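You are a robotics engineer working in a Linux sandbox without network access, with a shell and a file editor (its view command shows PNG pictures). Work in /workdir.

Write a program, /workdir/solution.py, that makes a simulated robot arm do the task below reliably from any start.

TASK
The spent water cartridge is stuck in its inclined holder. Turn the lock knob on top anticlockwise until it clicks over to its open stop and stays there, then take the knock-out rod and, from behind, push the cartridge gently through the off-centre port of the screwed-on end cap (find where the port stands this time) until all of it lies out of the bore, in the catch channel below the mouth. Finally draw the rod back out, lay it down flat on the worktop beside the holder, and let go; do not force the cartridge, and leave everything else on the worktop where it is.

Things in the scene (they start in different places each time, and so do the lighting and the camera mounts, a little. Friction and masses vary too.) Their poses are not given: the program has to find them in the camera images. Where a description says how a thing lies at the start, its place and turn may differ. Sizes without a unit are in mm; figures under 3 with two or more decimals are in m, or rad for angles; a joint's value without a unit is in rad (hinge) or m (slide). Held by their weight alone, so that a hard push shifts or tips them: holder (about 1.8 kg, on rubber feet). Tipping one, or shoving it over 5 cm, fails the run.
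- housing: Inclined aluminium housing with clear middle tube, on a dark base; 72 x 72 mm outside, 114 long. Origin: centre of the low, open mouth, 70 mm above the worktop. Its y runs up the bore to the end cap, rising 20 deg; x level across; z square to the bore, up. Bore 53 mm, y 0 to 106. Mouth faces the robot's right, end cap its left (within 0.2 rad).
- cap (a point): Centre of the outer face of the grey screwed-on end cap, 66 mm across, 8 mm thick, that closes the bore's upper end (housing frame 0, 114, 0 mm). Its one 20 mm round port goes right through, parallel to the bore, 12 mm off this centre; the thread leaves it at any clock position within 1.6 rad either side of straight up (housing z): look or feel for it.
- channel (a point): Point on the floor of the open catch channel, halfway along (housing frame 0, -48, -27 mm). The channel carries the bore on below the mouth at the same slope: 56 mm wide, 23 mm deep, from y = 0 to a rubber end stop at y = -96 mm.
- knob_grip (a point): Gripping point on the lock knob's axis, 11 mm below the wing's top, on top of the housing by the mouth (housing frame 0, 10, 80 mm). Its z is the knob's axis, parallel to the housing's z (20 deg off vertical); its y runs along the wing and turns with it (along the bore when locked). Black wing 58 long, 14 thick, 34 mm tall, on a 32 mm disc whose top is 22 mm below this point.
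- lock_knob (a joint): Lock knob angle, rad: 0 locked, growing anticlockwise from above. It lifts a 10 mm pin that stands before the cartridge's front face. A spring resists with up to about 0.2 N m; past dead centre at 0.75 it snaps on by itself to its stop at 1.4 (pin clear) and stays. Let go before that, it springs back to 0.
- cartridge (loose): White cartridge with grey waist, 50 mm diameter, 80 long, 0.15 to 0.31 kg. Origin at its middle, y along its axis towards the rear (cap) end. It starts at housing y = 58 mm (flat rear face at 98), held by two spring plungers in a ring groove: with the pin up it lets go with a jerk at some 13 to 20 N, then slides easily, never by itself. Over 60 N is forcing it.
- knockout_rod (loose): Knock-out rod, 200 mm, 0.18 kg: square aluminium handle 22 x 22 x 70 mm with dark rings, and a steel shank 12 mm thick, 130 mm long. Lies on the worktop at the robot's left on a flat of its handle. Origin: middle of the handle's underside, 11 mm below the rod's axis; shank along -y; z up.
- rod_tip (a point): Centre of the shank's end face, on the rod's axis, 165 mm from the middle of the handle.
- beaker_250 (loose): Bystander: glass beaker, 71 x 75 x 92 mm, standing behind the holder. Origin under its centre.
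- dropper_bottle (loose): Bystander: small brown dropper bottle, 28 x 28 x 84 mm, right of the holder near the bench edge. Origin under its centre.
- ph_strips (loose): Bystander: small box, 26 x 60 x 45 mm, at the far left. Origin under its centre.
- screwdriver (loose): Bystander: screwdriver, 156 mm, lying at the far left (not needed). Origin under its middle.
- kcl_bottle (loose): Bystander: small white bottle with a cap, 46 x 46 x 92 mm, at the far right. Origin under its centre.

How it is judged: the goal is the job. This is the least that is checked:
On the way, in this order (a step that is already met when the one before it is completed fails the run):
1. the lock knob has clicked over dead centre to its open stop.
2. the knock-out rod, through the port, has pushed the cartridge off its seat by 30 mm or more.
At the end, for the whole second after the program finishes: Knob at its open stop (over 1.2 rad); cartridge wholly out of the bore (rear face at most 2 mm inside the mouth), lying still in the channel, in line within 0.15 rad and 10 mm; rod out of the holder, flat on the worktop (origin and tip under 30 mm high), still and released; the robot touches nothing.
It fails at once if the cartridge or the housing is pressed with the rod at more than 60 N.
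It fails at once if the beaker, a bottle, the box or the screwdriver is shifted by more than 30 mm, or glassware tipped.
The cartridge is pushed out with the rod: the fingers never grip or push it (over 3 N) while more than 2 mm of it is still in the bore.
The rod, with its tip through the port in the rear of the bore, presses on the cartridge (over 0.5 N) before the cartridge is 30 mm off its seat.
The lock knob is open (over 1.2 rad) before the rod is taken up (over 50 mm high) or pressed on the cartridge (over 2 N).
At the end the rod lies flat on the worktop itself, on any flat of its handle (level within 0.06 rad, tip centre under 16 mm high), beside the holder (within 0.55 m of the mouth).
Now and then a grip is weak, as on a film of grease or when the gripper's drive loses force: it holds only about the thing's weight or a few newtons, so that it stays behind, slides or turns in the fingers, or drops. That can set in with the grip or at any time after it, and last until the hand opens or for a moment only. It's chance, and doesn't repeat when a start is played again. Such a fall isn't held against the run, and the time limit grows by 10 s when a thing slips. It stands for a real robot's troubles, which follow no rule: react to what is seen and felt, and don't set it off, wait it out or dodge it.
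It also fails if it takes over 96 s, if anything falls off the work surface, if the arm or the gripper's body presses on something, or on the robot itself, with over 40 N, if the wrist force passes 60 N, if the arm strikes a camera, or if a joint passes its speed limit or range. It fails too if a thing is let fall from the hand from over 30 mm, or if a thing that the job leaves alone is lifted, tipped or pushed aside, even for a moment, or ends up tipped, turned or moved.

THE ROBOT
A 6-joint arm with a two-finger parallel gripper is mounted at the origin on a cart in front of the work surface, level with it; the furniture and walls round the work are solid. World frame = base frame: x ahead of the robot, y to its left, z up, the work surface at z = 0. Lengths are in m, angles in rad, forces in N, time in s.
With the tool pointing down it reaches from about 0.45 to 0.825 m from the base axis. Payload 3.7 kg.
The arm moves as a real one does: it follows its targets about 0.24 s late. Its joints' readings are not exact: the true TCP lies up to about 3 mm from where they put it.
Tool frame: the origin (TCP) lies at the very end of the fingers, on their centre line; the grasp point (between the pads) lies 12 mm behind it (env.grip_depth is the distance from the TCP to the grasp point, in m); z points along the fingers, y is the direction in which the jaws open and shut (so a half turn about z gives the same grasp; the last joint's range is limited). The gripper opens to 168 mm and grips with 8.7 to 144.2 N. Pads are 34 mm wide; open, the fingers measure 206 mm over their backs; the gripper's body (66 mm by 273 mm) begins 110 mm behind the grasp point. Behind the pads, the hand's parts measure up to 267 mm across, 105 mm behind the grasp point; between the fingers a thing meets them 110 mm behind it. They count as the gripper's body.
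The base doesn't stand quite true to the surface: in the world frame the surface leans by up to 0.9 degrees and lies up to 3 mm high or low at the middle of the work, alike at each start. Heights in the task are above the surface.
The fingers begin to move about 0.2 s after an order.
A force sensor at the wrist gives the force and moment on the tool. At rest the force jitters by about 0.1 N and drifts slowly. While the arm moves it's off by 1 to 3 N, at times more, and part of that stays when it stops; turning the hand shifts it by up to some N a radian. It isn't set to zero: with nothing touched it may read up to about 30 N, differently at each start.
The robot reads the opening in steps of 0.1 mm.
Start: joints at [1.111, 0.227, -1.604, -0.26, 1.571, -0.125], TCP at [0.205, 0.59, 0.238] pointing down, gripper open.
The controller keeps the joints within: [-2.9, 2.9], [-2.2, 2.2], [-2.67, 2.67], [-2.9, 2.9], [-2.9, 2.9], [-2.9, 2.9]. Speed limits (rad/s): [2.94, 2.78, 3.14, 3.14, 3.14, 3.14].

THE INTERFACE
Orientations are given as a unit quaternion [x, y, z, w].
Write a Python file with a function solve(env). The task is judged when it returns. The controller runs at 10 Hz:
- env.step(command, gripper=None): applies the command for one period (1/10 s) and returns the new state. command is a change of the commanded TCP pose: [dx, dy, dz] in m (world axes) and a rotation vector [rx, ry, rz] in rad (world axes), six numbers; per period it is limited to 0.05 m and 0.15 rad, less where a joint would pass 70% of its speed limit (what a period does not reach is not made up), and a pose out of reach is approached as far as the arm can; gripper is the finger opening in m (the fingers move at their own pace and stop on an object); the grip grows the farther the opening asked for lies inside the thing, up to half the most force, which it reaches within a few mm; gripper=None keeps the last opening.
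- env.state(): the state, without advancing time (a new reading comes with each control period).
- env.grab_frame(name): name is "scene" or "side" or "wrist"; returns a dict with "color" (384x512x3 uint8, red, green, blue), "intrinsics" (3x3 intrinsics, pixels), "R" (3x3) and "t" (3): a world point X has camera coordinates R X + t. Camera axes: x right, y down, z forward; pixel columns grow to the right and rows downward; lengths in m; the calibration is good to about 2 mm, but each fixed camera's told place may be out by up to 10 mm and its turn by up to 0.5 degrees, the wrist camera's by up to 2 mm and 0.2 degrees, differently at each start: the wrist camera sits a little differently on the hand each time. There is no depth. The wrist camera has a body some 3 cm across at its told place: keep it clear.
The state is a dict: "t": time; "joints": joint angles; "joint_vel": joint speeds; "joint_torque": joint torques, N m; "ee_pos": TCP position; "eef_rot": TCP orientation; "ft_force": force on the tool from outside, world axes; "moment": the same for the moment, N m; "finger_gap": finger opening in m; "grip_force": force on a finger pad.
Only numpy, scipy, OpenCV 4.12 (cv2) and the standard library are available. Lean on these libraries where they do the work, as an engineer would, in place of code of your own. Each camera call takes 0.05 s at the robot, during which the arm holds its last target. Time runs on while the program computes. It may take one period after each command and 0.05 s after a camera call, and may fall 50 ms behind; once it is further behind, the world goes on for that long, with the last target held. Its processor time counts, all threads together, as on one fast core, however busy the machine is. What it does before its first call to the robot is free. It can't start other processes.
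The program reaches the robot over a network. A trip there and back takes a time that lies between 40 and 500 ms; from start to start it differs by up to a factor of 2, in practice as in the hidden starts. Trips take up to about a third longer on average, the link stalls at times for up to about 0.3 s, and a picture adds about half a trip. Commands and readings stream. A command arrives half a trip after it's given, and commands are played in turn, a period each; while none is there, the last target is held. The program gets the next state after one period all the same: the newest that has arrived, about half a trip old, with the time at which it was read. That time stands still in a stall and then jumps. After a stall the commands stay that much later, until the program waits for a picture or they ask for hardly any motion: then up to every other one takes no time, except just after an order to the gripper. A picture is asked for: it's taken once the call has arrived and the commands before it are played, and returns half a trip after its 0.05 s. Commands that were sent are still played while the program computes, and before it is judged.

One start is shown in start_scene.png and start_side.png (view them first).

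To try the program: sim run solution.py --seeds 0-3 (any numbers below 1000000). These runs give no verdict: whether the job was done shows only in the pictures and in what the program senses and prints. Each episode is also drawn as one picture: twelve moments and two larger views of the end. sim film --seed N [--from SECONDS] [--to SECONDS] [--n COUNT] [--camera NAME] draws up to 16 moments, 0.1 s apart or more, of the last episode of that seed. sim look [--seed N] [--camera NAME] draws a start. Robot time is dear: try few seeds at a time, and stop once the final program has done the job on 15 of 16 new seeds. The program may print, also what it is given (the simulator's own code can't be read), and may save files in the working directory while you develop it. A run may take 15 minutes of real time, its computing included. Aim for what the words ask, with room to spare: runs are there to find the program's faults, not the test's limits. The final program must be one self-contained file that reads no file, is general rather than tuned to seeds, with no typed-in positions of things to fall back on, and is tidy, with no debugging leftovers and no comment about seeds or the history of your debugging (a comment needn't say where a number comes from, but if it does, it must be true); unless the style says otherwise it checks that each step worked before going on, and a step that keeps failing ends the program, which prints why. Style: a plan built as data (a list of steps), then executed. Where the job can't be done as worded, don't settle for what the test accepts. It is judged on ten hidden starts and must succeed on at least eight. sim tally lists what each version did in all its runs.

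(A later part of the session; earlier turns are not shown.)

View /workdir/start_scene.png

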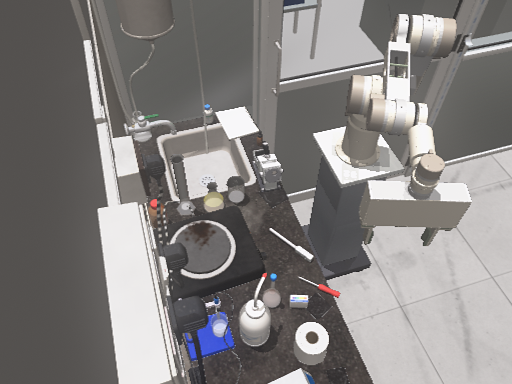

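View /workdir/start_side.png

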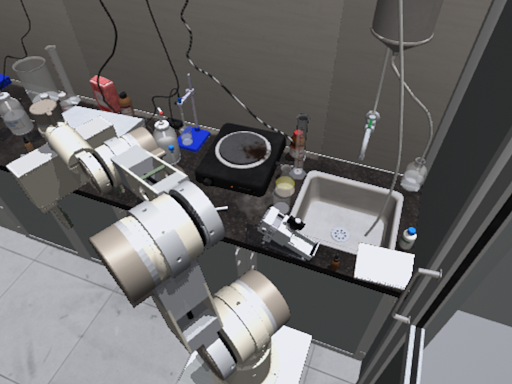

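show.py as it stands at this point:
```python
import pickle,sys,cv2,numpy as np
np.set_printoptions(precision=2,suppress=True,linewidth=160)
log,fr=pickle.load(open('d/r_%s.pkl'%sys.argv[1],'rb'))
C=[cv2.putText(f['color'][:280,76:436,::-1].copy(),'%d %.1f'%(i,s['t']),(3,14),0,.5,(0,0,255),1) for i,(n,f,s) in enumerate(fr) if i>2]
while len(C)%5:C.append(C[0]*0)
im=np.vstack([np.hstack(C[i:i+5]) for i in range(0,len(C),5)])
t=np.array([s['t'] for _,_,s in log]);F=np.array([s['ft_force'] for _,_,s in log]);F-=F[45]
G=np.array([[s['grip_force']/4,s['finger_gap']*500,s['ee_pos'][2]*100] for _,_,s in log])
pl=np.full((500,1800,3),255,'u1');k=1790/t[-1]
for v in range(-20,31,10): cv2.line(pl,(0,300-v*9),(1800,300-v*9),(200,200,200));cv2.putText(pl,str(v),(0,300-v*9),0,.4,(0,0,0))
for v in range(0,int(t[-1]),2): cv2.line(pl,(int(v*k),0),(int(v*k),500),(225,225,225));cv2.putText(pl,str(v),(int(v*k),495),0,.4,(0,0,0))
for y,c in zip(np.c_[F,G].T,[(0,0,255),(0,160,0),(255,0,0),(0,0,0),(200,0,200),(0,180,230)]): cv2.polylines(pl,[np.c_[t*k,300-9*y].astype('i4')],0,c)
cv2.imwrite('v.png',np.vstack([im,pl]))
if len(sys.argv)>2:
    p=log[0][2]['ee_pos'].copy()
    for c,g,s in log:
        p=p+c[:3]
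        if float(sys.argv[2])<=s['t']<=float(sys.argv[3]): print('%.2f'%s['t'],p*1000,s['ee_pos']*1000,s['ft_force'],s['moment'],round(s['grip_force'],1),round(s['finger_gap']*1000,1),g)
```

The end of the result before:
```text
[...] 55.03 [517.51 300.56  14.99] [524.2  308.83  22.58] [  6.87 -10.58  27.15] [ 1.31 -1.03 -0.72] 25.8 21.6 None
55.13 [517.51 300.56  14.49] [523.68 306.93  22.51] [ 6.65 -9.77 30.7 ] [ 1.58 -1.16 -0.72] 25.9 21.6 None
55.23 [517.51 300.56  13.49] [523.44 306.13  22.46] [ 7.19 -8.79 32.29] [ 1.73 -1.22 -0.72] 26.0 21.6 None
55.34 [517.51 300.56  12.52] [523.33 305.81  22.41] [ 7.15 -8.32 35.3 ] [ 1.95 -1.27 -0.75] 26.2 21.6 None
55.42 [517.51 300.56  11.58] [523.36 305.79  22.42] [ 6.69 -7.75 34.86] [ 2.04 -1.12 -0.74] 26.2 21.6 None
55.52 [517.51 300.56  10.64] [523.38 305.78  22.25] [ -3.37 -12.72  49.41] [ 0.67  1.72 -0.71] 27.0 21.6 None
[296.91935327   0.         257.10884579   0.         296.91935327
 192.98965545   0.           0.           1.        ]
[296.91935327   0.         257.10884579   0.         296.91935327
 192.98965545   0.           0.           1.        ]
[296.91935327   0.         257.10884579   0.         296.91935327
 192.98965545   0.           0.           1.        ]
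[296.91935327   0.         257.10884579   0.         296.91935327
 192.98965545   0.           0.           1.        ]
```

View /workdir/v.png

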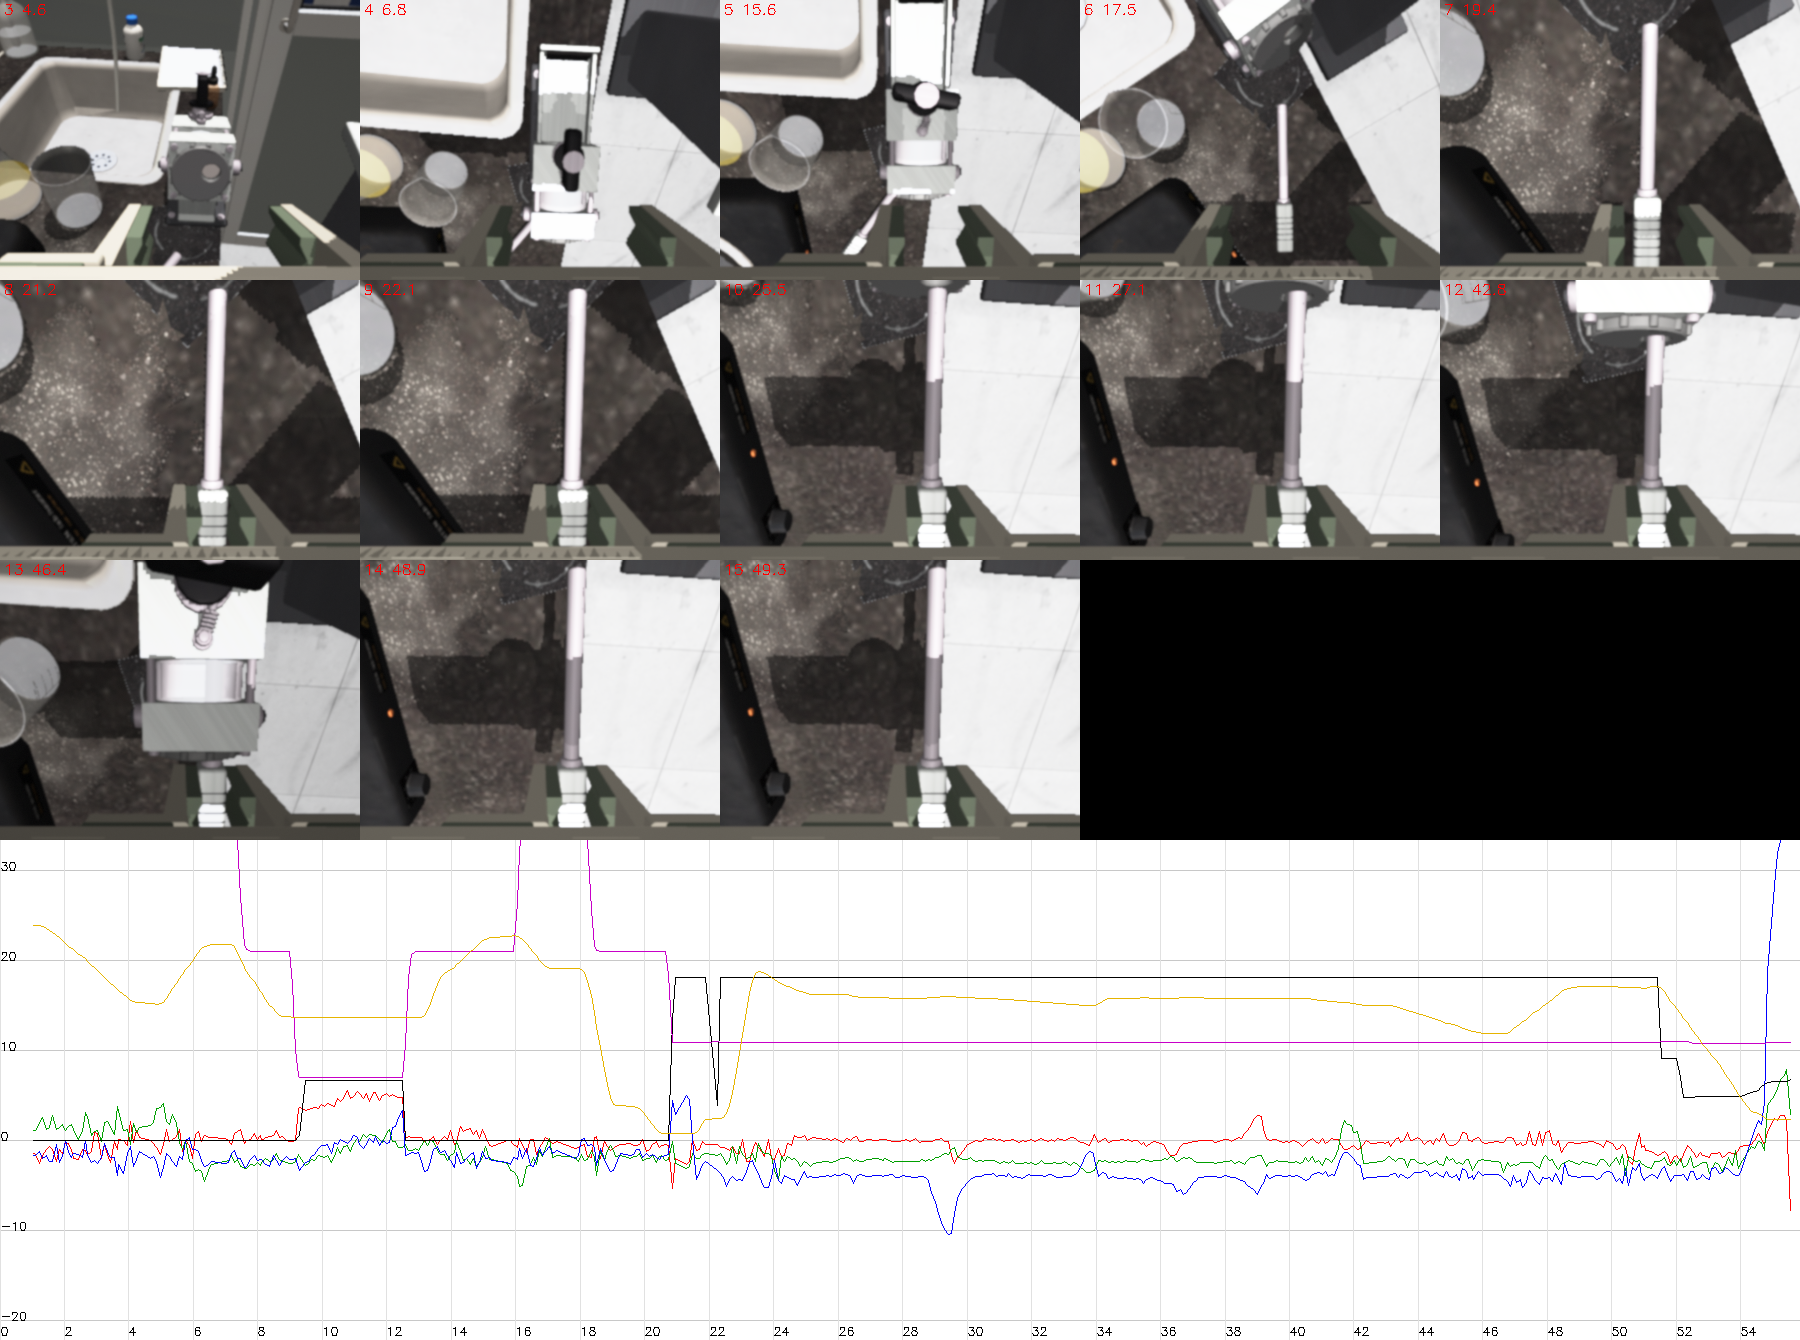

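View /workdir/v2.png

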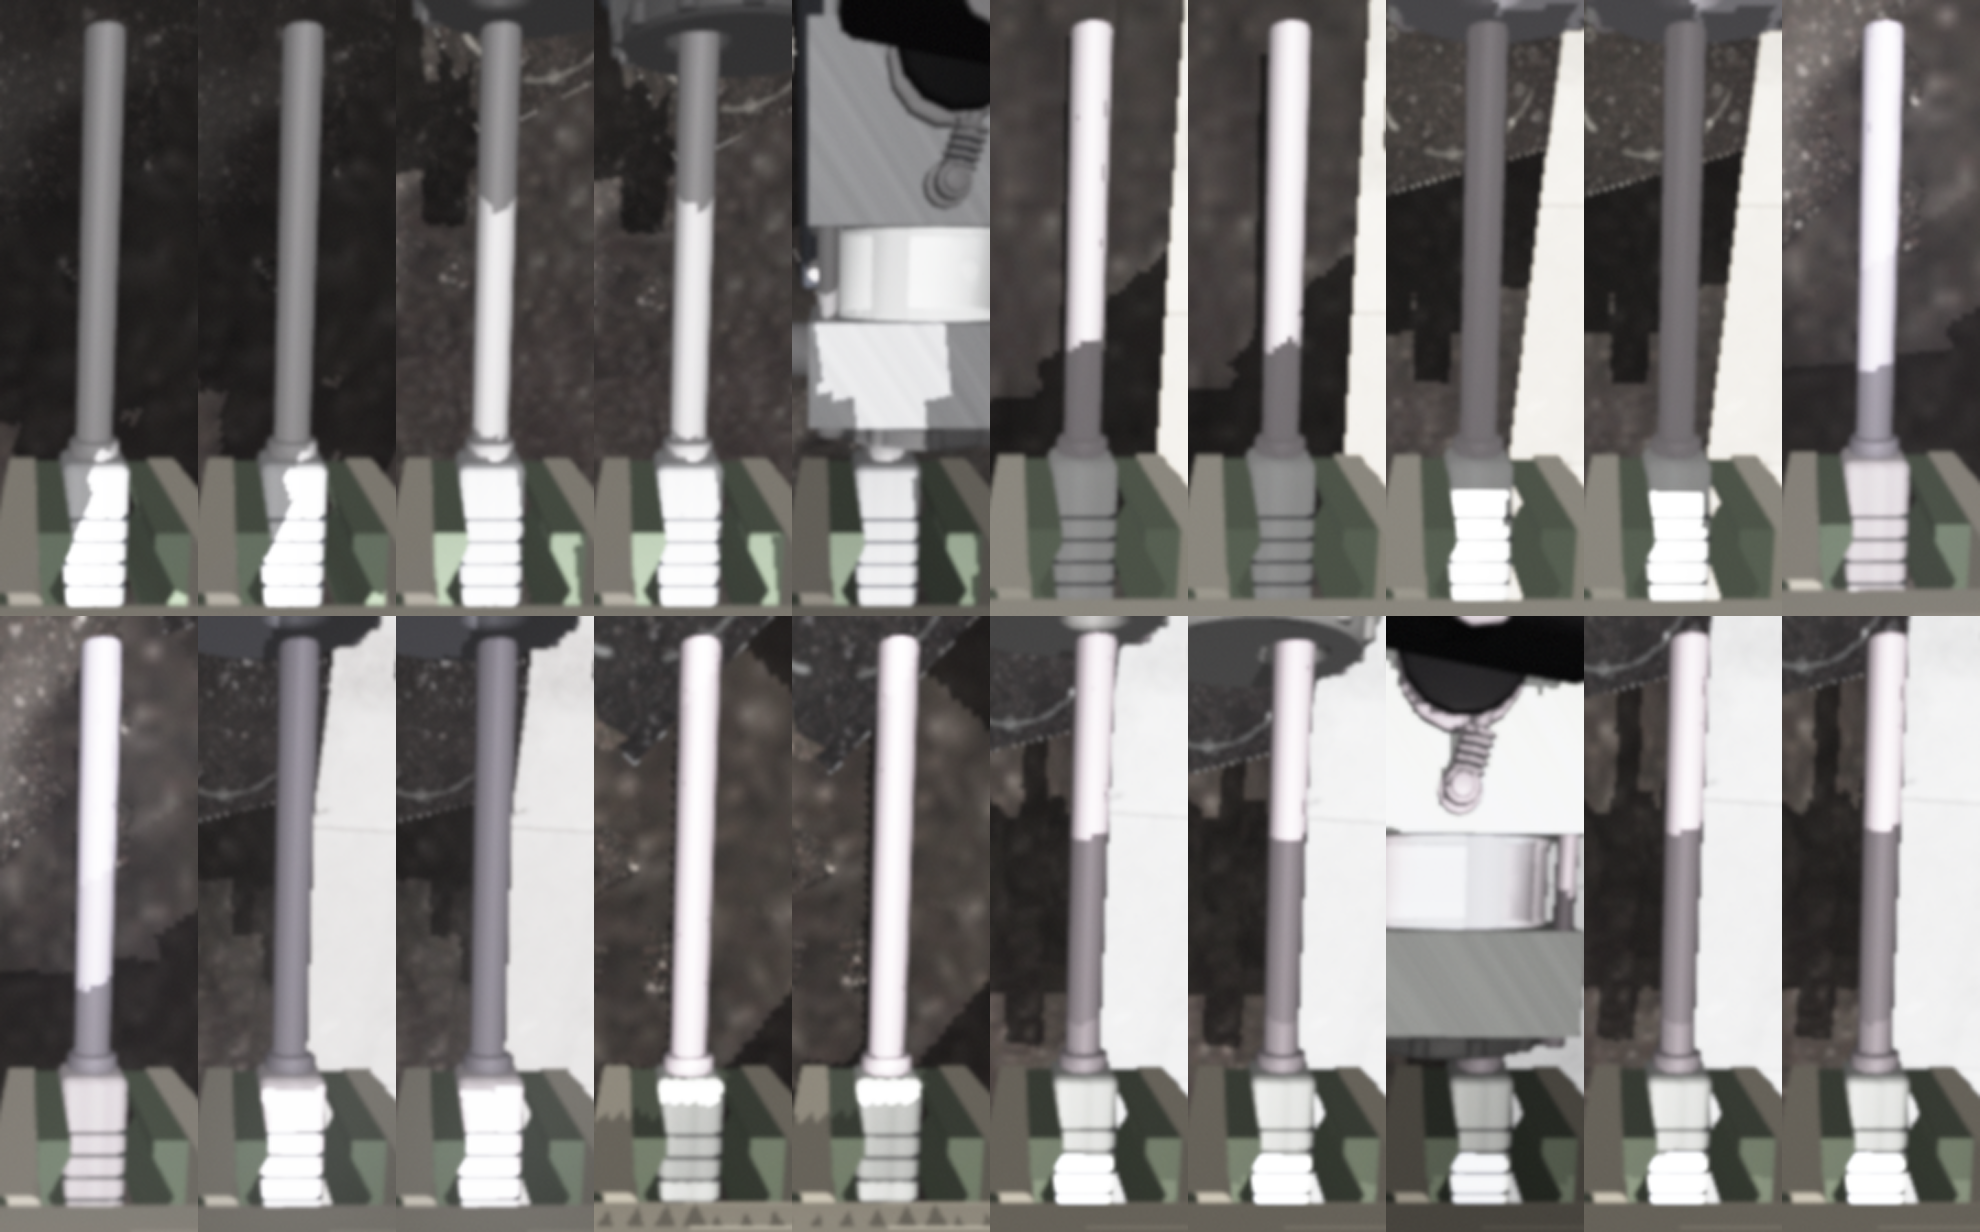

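```bash
cd /workdir; python3 show.py 28560 51 53.5; f=$(sim film --seed 5 --from 51 --to 55.5 --n 12 --camera wrist | grep -o '/workdir.*png'); cp $f v.png; f=$(sim film --seed 5 --from 51.5 --to 55.5 --n 4 --camera scene | grep -o '/workdir.*png'); cp $f v2.png;  python3 show.py 04722 53.5 56.5; cp v.png v3.png; f=$(sim film --seed 5 --from 51 --to 55.5 --n 12 --camera wrist | grep -o '/workdir.*png'); cp $f v.png
```

View /workdir/v.png

View /workdir/v2.png

View /workdir/v3.png

```text
51.02 [526.16 319.7  169.65] [521.98 319.32 168.73] [  3.83 -18.34  -5.63] [-1.96  0.51 -1.  ] 72.1 21.6 None
51.05 [526.16 319.7  167.22] [522.71 319.46 168.87] [  3.3  -18.51  -5.35] [-1.96  0.52 -1.  ] 72.1 21.6 0.020999999999999998
51.23 [526.16 319.7  162.36] [525.51 319.95 170.42] [  3.23 -18.65  -4.89] [-1.96  0.57 -0.99] 72.1 21.6 None
51.32 [526.16 319.7  157.5 ] [526.06 320.02 170.74] [  2.92 -17.92  -5.01] [-1.95  0.59 -0.98] 72.1 21.6 None
51.42 [526.16 319.7  152.64] [526.51 320.13 170.47] [  2.73 -17.88  -5.41] [-1.96  0.63 -0.97] 72.1 21.6 None
51.53 [526.16 319.7  147.78] [527.42 320.46 168.82] [  2.96 -17.85  -4.42] [-1.9   0.54 -0.98] 36.2 21.8 None
51.62 [526.16 319.7  142.92] [527.19 320.35 165.2 ] [  3.21 -17.51  -4.01] [-1.93  0.58 -0.98] 36.2 21.8 None
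51.73 [526.16 319.7  138.06] [526.61 320.16 159.04] [  2.91 -18.22  -4.93] [-1.96  0.6  -0.97] 36.2 21.8 None
51.83 [526.16 319.7  133.2 ] [526.46 320.11 154.09] [  1.87 -18.41  -5.71] [-1.95  0.59 -0.97] 36.1 21.8 None
51.93 [526.16 319.7  128.35] [526.43 320.14 149.37] [  2.66 -17.84  -5.02] [-1.95  0.58 -0.98] 36.2 21.8 None
52.01 [526.16 319.7  123.49] [526.44 320.14 145.87] [  2.76 -18.37  -4.99] [-1.95  0.58 -0.98] 36.2 21.8 None
52.12 [526.16 319.7  118.63] [526.45 320.16 140.28] [  2.08 -17.56  -5.  ] [-1.94  0.6  -0.98] 27.7 21.8 None
52.23 [526.16 319.7  113.77] [526.45 320.15 135.06] [  2.84 -18.55  -4.9 ] [-1.95  0.57 -0.99] 18.8 21.9 None
52.33 [526.16 319.7  108.91] [526.45 320.16 130.23] [  3.82 -18.25  -5.58] [-1.95  0.59 -0.98] 18.7 21.8 None
52.43 [526.16 319.7  104.05] [526.45 320.15 125.37] [  3.54 -17.33  -4.58] [-1.94  0.57 -0.99] 18.7 21.7 None
52.53 [526.16 319.7   99.19] [526.42 320.11 120.46] [  3.04 -18.56  -4.61] [-1.84  0.55 -0.97] 19.1 21.4 None
52.63 [526.16 319.7   96.76] [526.47 320.11 115.66] [  2.52 -18.44  -5.5 ] [-1.93  0.58 -0.98] 19.3 21.4 None
52.73 [527.24 321.78  93.  ] [526.49 320.1  110.82] [  3.09 -18.15  -5.24] [-1.94  0.58 -0.98] 19.3 21.4 None
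52.83 [529.39 325.92  85.47] [526.46 320.1  106.36] [  2.77 -18.03  -4.91] [-1.95  0.57 -0.98] 19.3 21.4 None
52.92 [530.47 328.    81.7 ] [526.25 320.07 101.75] [  2.67 -18.    -5.38] [-1.96  0.61 -0.97] 19.3 21.4 None
53.03 [531.36 329.63  77.64] [525.89 320.09  96.84] [  2.49 -19.29  -5.48] [-2.02  0.64 -0.96] 19.3 21.4 None
53.10 [533.15 332.88  69.52] [527.04 321.21  94.39] [  3.01 -18.9   -4.29] [-2.    0.57 -0.98] 19.3 21.4 None
53.23 [534.04 334.51  65.45] [529.2  325.34  89.02] [  2.92 -17.99  -4.15] [-1.82  0.47 -0.96] 19.3 21.4 None
53.33 [534.68 335.69  61.19] [530.07 327.96  84.16] [  3.13 -18.33  -4.85] [-1.8   0.49 -0.92] 19.3 21.4 None
53.43 [535.98 338.04  52.67] [531.58 330.13  78.33] [  2.52 -19.06  -4.69] [-1.8   0.4  -0.94] 19.3 21.4 None
53.59 [465.99 331.15 111.72] [467.07 331.1  152.21] [ -2.76  -3.84 -19.33] [ 0.08 -0.26  0.05] 37.1 21.8 None
53.67 [465.99 331.15 100.47] [466.72 331.12 144.13] [ -1.74  -3.37 -18.86] [ 0.09 -0.26  0.05] 37.1 21.8 None
53.77 [465.99 331.15  89.22] [466.6  331.11 132.26] [ -0.78  -2.97 -20.43] [ 0.09 -0.28  0.05] 37.1 21.8 None
53.88 [465.99 331.15  77.97] [466.56 331.09 120.29] [ -0.98  -3.78 -19.26] [ 0.08 -0.27  0.05] 37.1 21.8 None
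53.98 [465.99 331.15  66.72] [466.57 331.06 109.11] [ -2.93  -5.09 -19.59] [ 0.09 -0.28  0.05] 37.1 21.8 None
54.08 [465.99 331.15  55.47] [466.57 331.08  97.92] [ -2.46  -4.67 -19.65] [ 0.09 -0.28  0.06] 37.1 21.8 None
54.18 [465.99 331.15  44.21] [466.56 331.05  86.69] [ -3.04  -4.14 -19.7 ] [ 0.09 -0.28  0.06] 37.1 21.8 None
54.29 [465.99 331.15  32.96] [466.54 331.07  74.52] [ -2.85  -5.54 -20.36] [ 0.09 -0.27  0.05] 37.1 21.8 None
54.38 [465.99 331.15  24.53] [466.55 331.05  64.22] [ -2.24  -5.07 -19.44] [ 0.09 -0.28  0.06] 37.1 21.8 None
54.48 [465.99 331.15  18.9 ] [466.53 331.03  53.91] [ -1.85  -4.33 -19.74] [ 0.09 -0.28  0.06] 37.1 21.8 None
54.59 [465.99 331.15  16.09] [466.31 330.94  40.94] [ -2.69  -4.52 -19.66] [ 0.09 -0.29  0.05] 37.1 21.8 None
54.68 [465.99 331.15  16.09] [465.97 330.74  31.89] [ -0.68  -4.67 -20.2 ] [ 0.08 -0.28  0.06] 37.1 21.8 None
54.78 [465.99 331.15  16.09] [465.8  330.83  24.58] [ -2.56  -4.04 -20.61] [ 0.08 -0.27  0.05] 37.1 21.8 None
54.88 [465.99 331.15  16.09] [465.83 331.12  20.24] [ -2.11  -3.84 -19.93] [ 0.08 -0.28  0.05] 37.1 21.8 None
54.99 [465.99 331.15  16.09] [466.14 331.42  18.41] [ -2.27  -4.36 -19.77] [ 0.08 -0.28  0.05] 37.1 21.8 None
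55.07 [465.99 331.15  15.59] [466.42 331.62  18.11] [ -2.27  -4.3  -19.38] [ 0.09 -0.28  0.05] 37.1 21.8 None
55.19 [465.99 331.15  14.59] [466.6  331.77  17.8 ] [ -2.23  -4.47 -19.23] [ 0.08 -0.27  0.05] 37.1 21.8 None
55.27 [465.99 331.15  13.59] [466.55 331.76  17.48] [ -2.29  -4.26 -19.1 ] [ 0.09 -0.27  0.05] 37.1 21.8 None
55.39 [465.99 331.15  12.59] [466.43 331.7   16.76] [ -2.05  -4.47 -19.27] [ 0.09 -0.27  0.05] 37.1 21.8 None
55.48 [465.99 331.15  11.59] [466.36 331.66  16.03] [ -2.04  -4.15 -19.24] [ 0.08 -0.28  0.05] 37.1 21.8 None
55.56 [465.99 331.15  10.59] [466.28 331.6   15.17] [ -2.14  -4.42 -19.53] [ 0.09 -0.28  0.05] 37.1 21.8 None
55.65 [465.99 331.15   9.59] [466.18 331.58  14.19] [ -2.43  -4.26 -19.73] [ 0.08 -0.27  0.06] 37.1 21.8 None
55.79 [465.99 331.15   8.59] [466.19 331.55  12.79] [ -2.08  -4.49 -19.31] [ 0.09 -0.27  0.06] 37.1 21.8 None
55.86 [465.99 331.15   7.59] [466.15 331.54  12.1 ] [ -2.24  -4.19 -18.7 ] [ 0.09 -0.27  0.06] 37.1 21.8 None
55.86 [465.99 331.15   7.09] [466.15 331.54  12.1 ] [ -2.24  -4.19 -18.7 ] [ 0.09 -0.27  0.06] 37.1 21.8 None
56.08 [465.99 331.15   7.09] [466.21 331.59   9.94] [ -2.16  -4.56 -19.33] [ 0.08 -0.27  0.05] 37.1 21.8 None
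56.19 [465.99 331.15   7.09] [466.13 331.52   8.88] [ -1.98  -4.24 -19.38] [ 0.08 -0.28  0.05] 37.1 21.8 None
56.29 [465.99 331.15   7.09] [466.12 331.51   8.23] [ -2.39  -4.3  -19.36] [ 0.08 -0.26  0.06] 37.1 21.8 0.042
56.38 [465.99 331.15   7.09] [466.38 331.65   8.21] [ -2.97  -4.98 -14.68] [0.   0.05 0.07] 37.2 21.8 None
56.48 [465.99 331.15   7.09] [466.46 331.71   8.18] [ -3.62  -5.1  -13.34] [-0.05  0.15  0.08] 37.2 21.8 None
```

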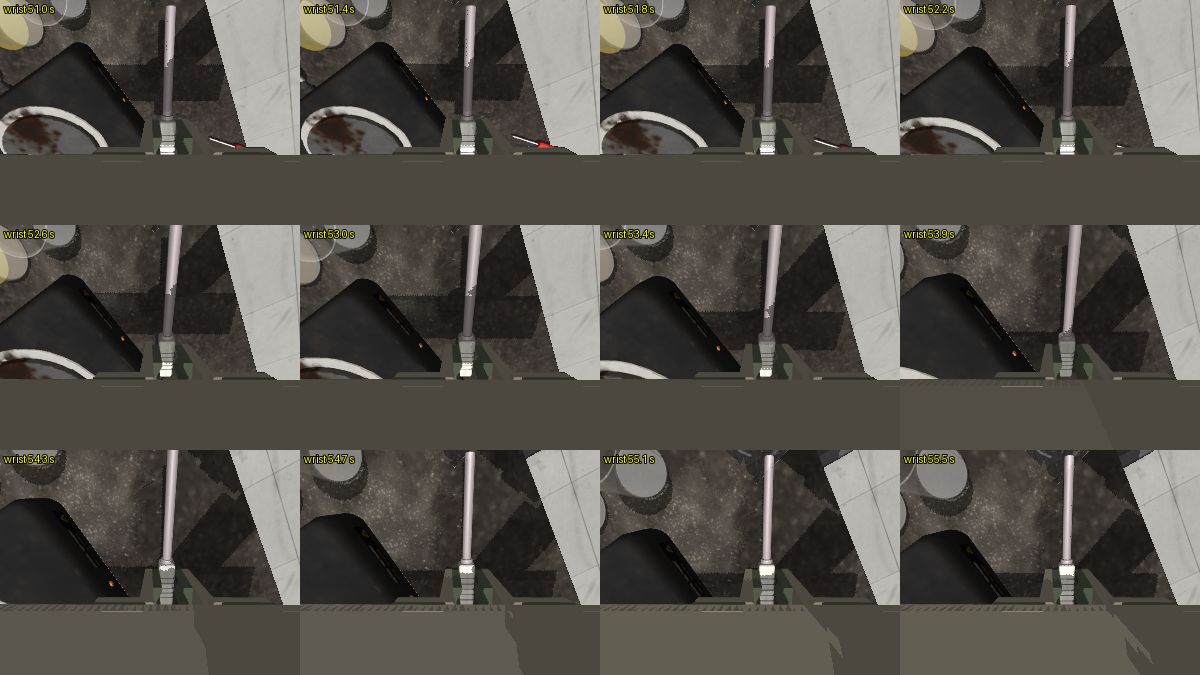

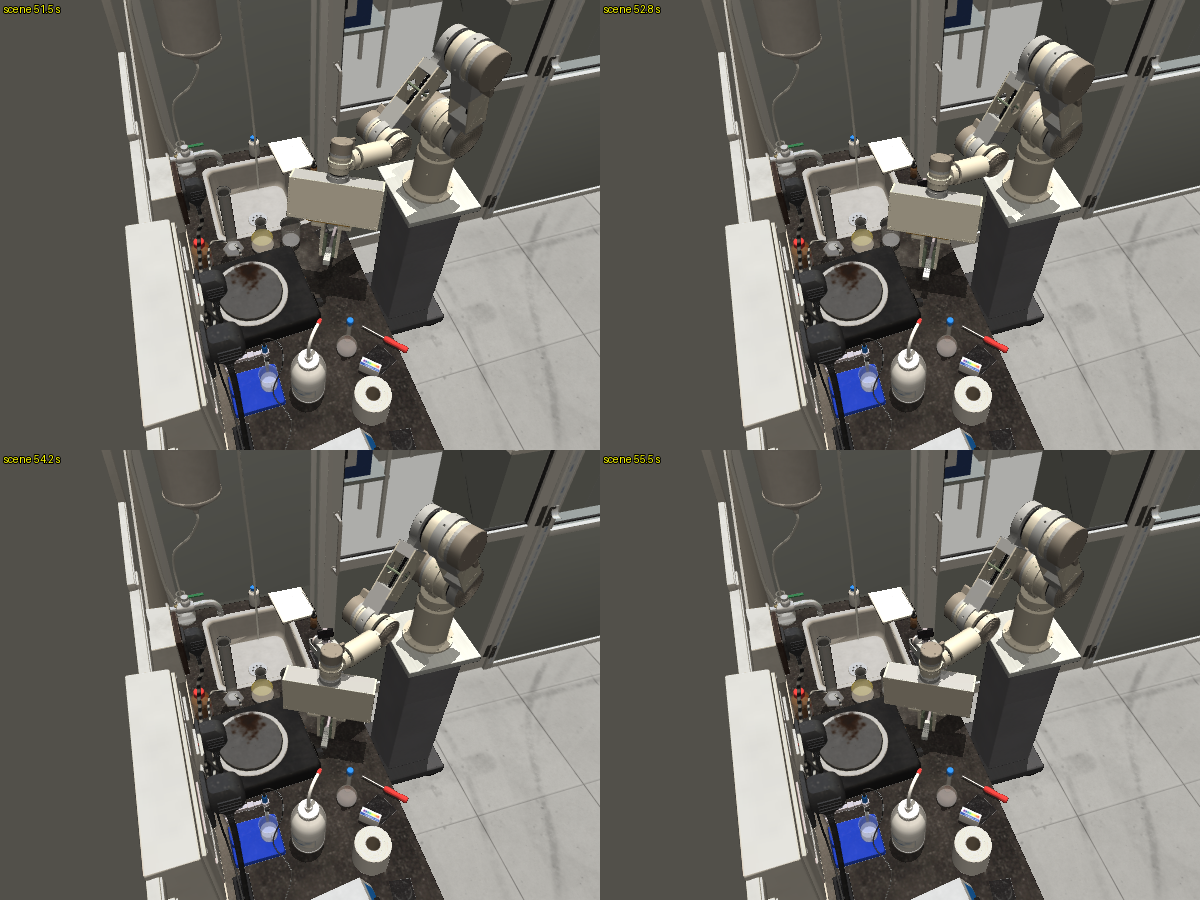

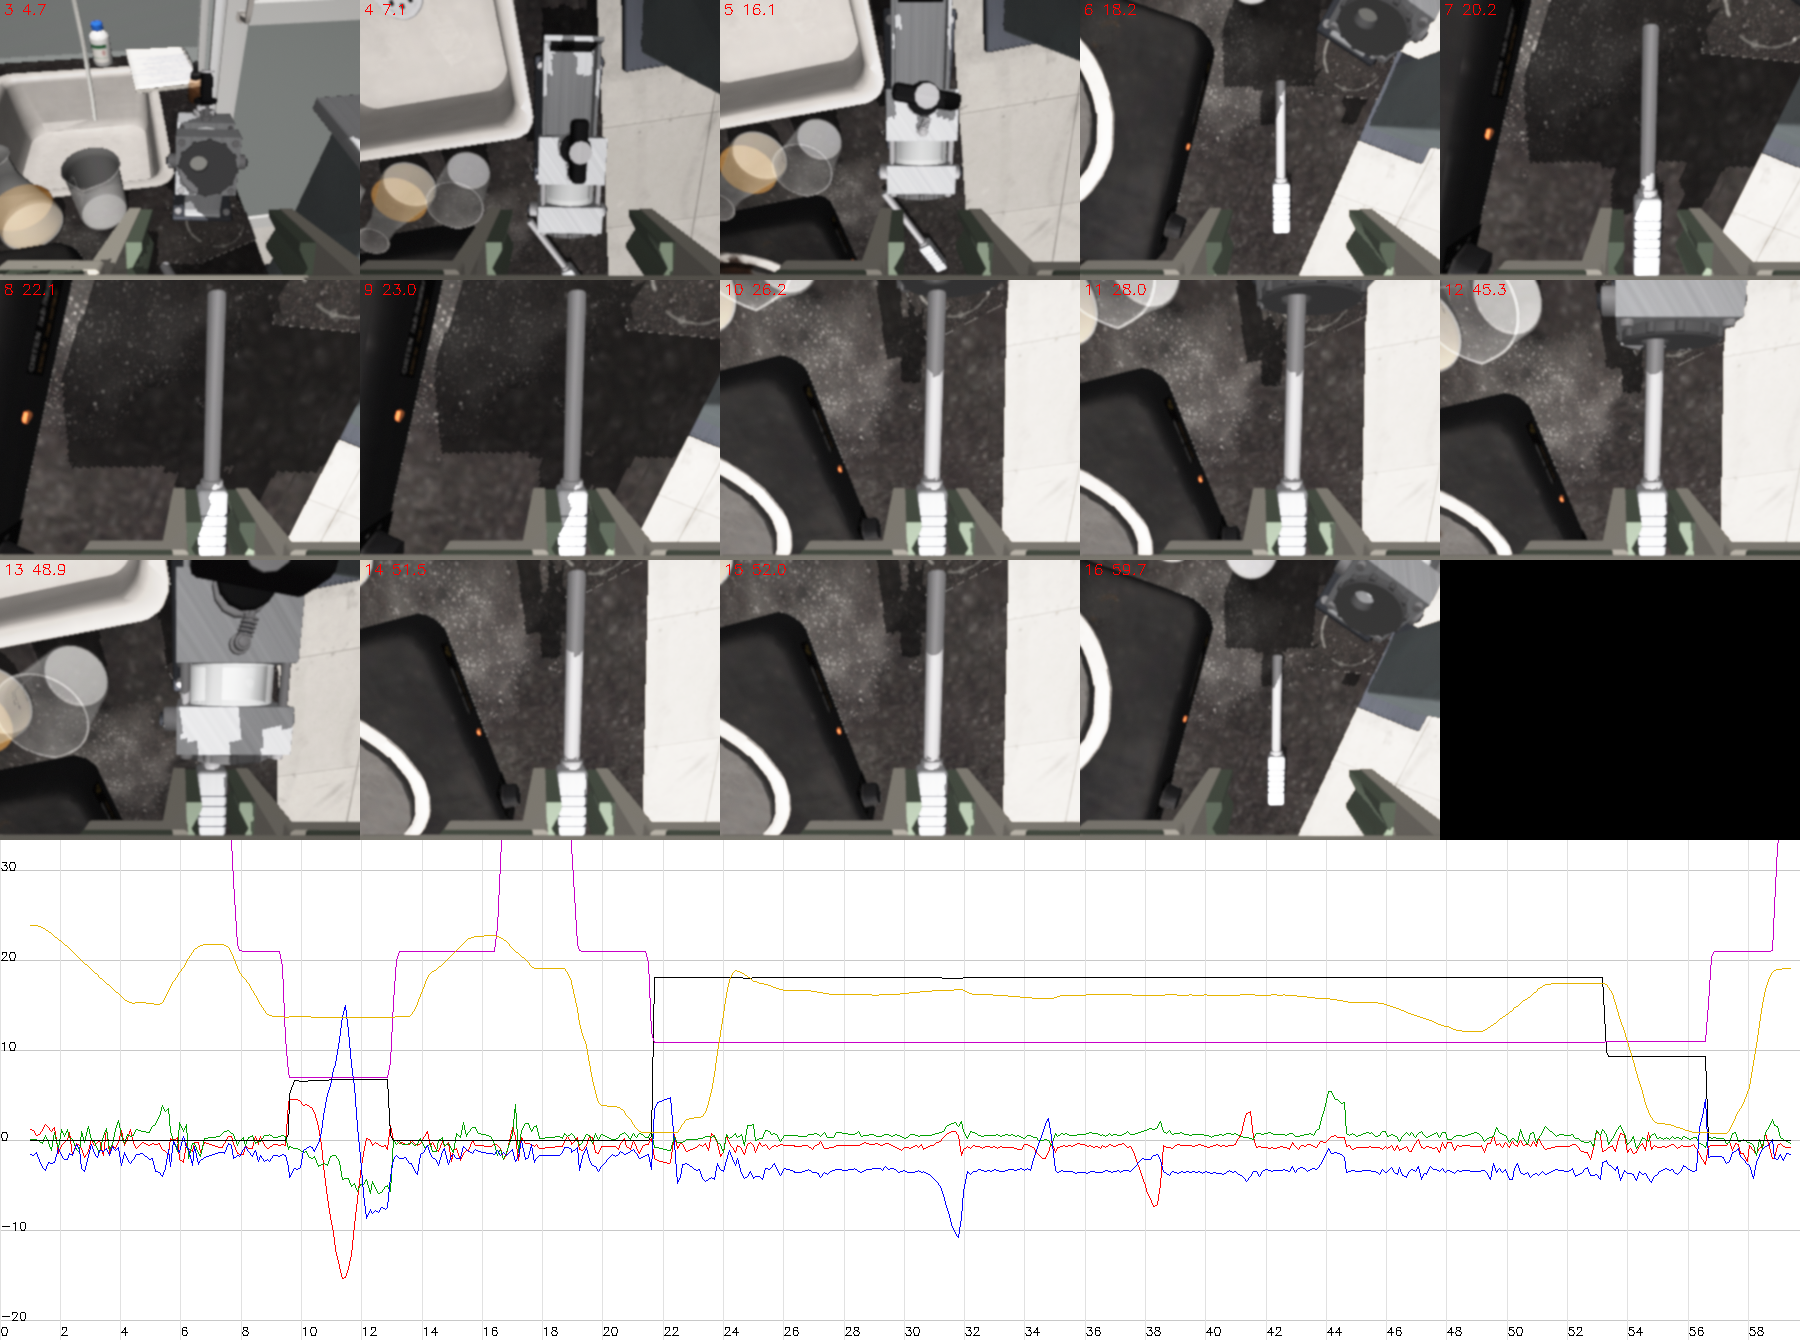

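```bash
cd /workdir; f=$(sim film --seed 5 --from 52.0 --to 52.9 --n 4 --camera wrist | grep -o '/workdir.*png'); cp $f a.png; f=$(sim film --seed 5 --from 52.0 --to 52.9 --n 4 --camera side | grep -o '/workdir.*png'); cp $f b.png;  f=$(sim film --seed 5 --from 52.0 --to 52.9 --n 4 --camera scene | grep -o '/workdir.*png'); cp $f c.png; python3 - <<'E'
import cv2,numpy as np
R=[]
for n,(x,y,w,h) in (('a',(260,0,160,320)),('b',(230,210,120,90)),('c',(280,210,100,80))):
    im=cv2.imread(n+'.png');R.append(np.hstack([cv2.resize(im[j+y:j+y+h,i+x:i+x+w],None,fx=480/w,fy=480/w,interpolation=cv2.INTER_CUBIC) for j in (0,450) for i in (0,600)]))
cv2.imwrite('v.png',np.vstack(R))
E
```

View /workdir/v.png

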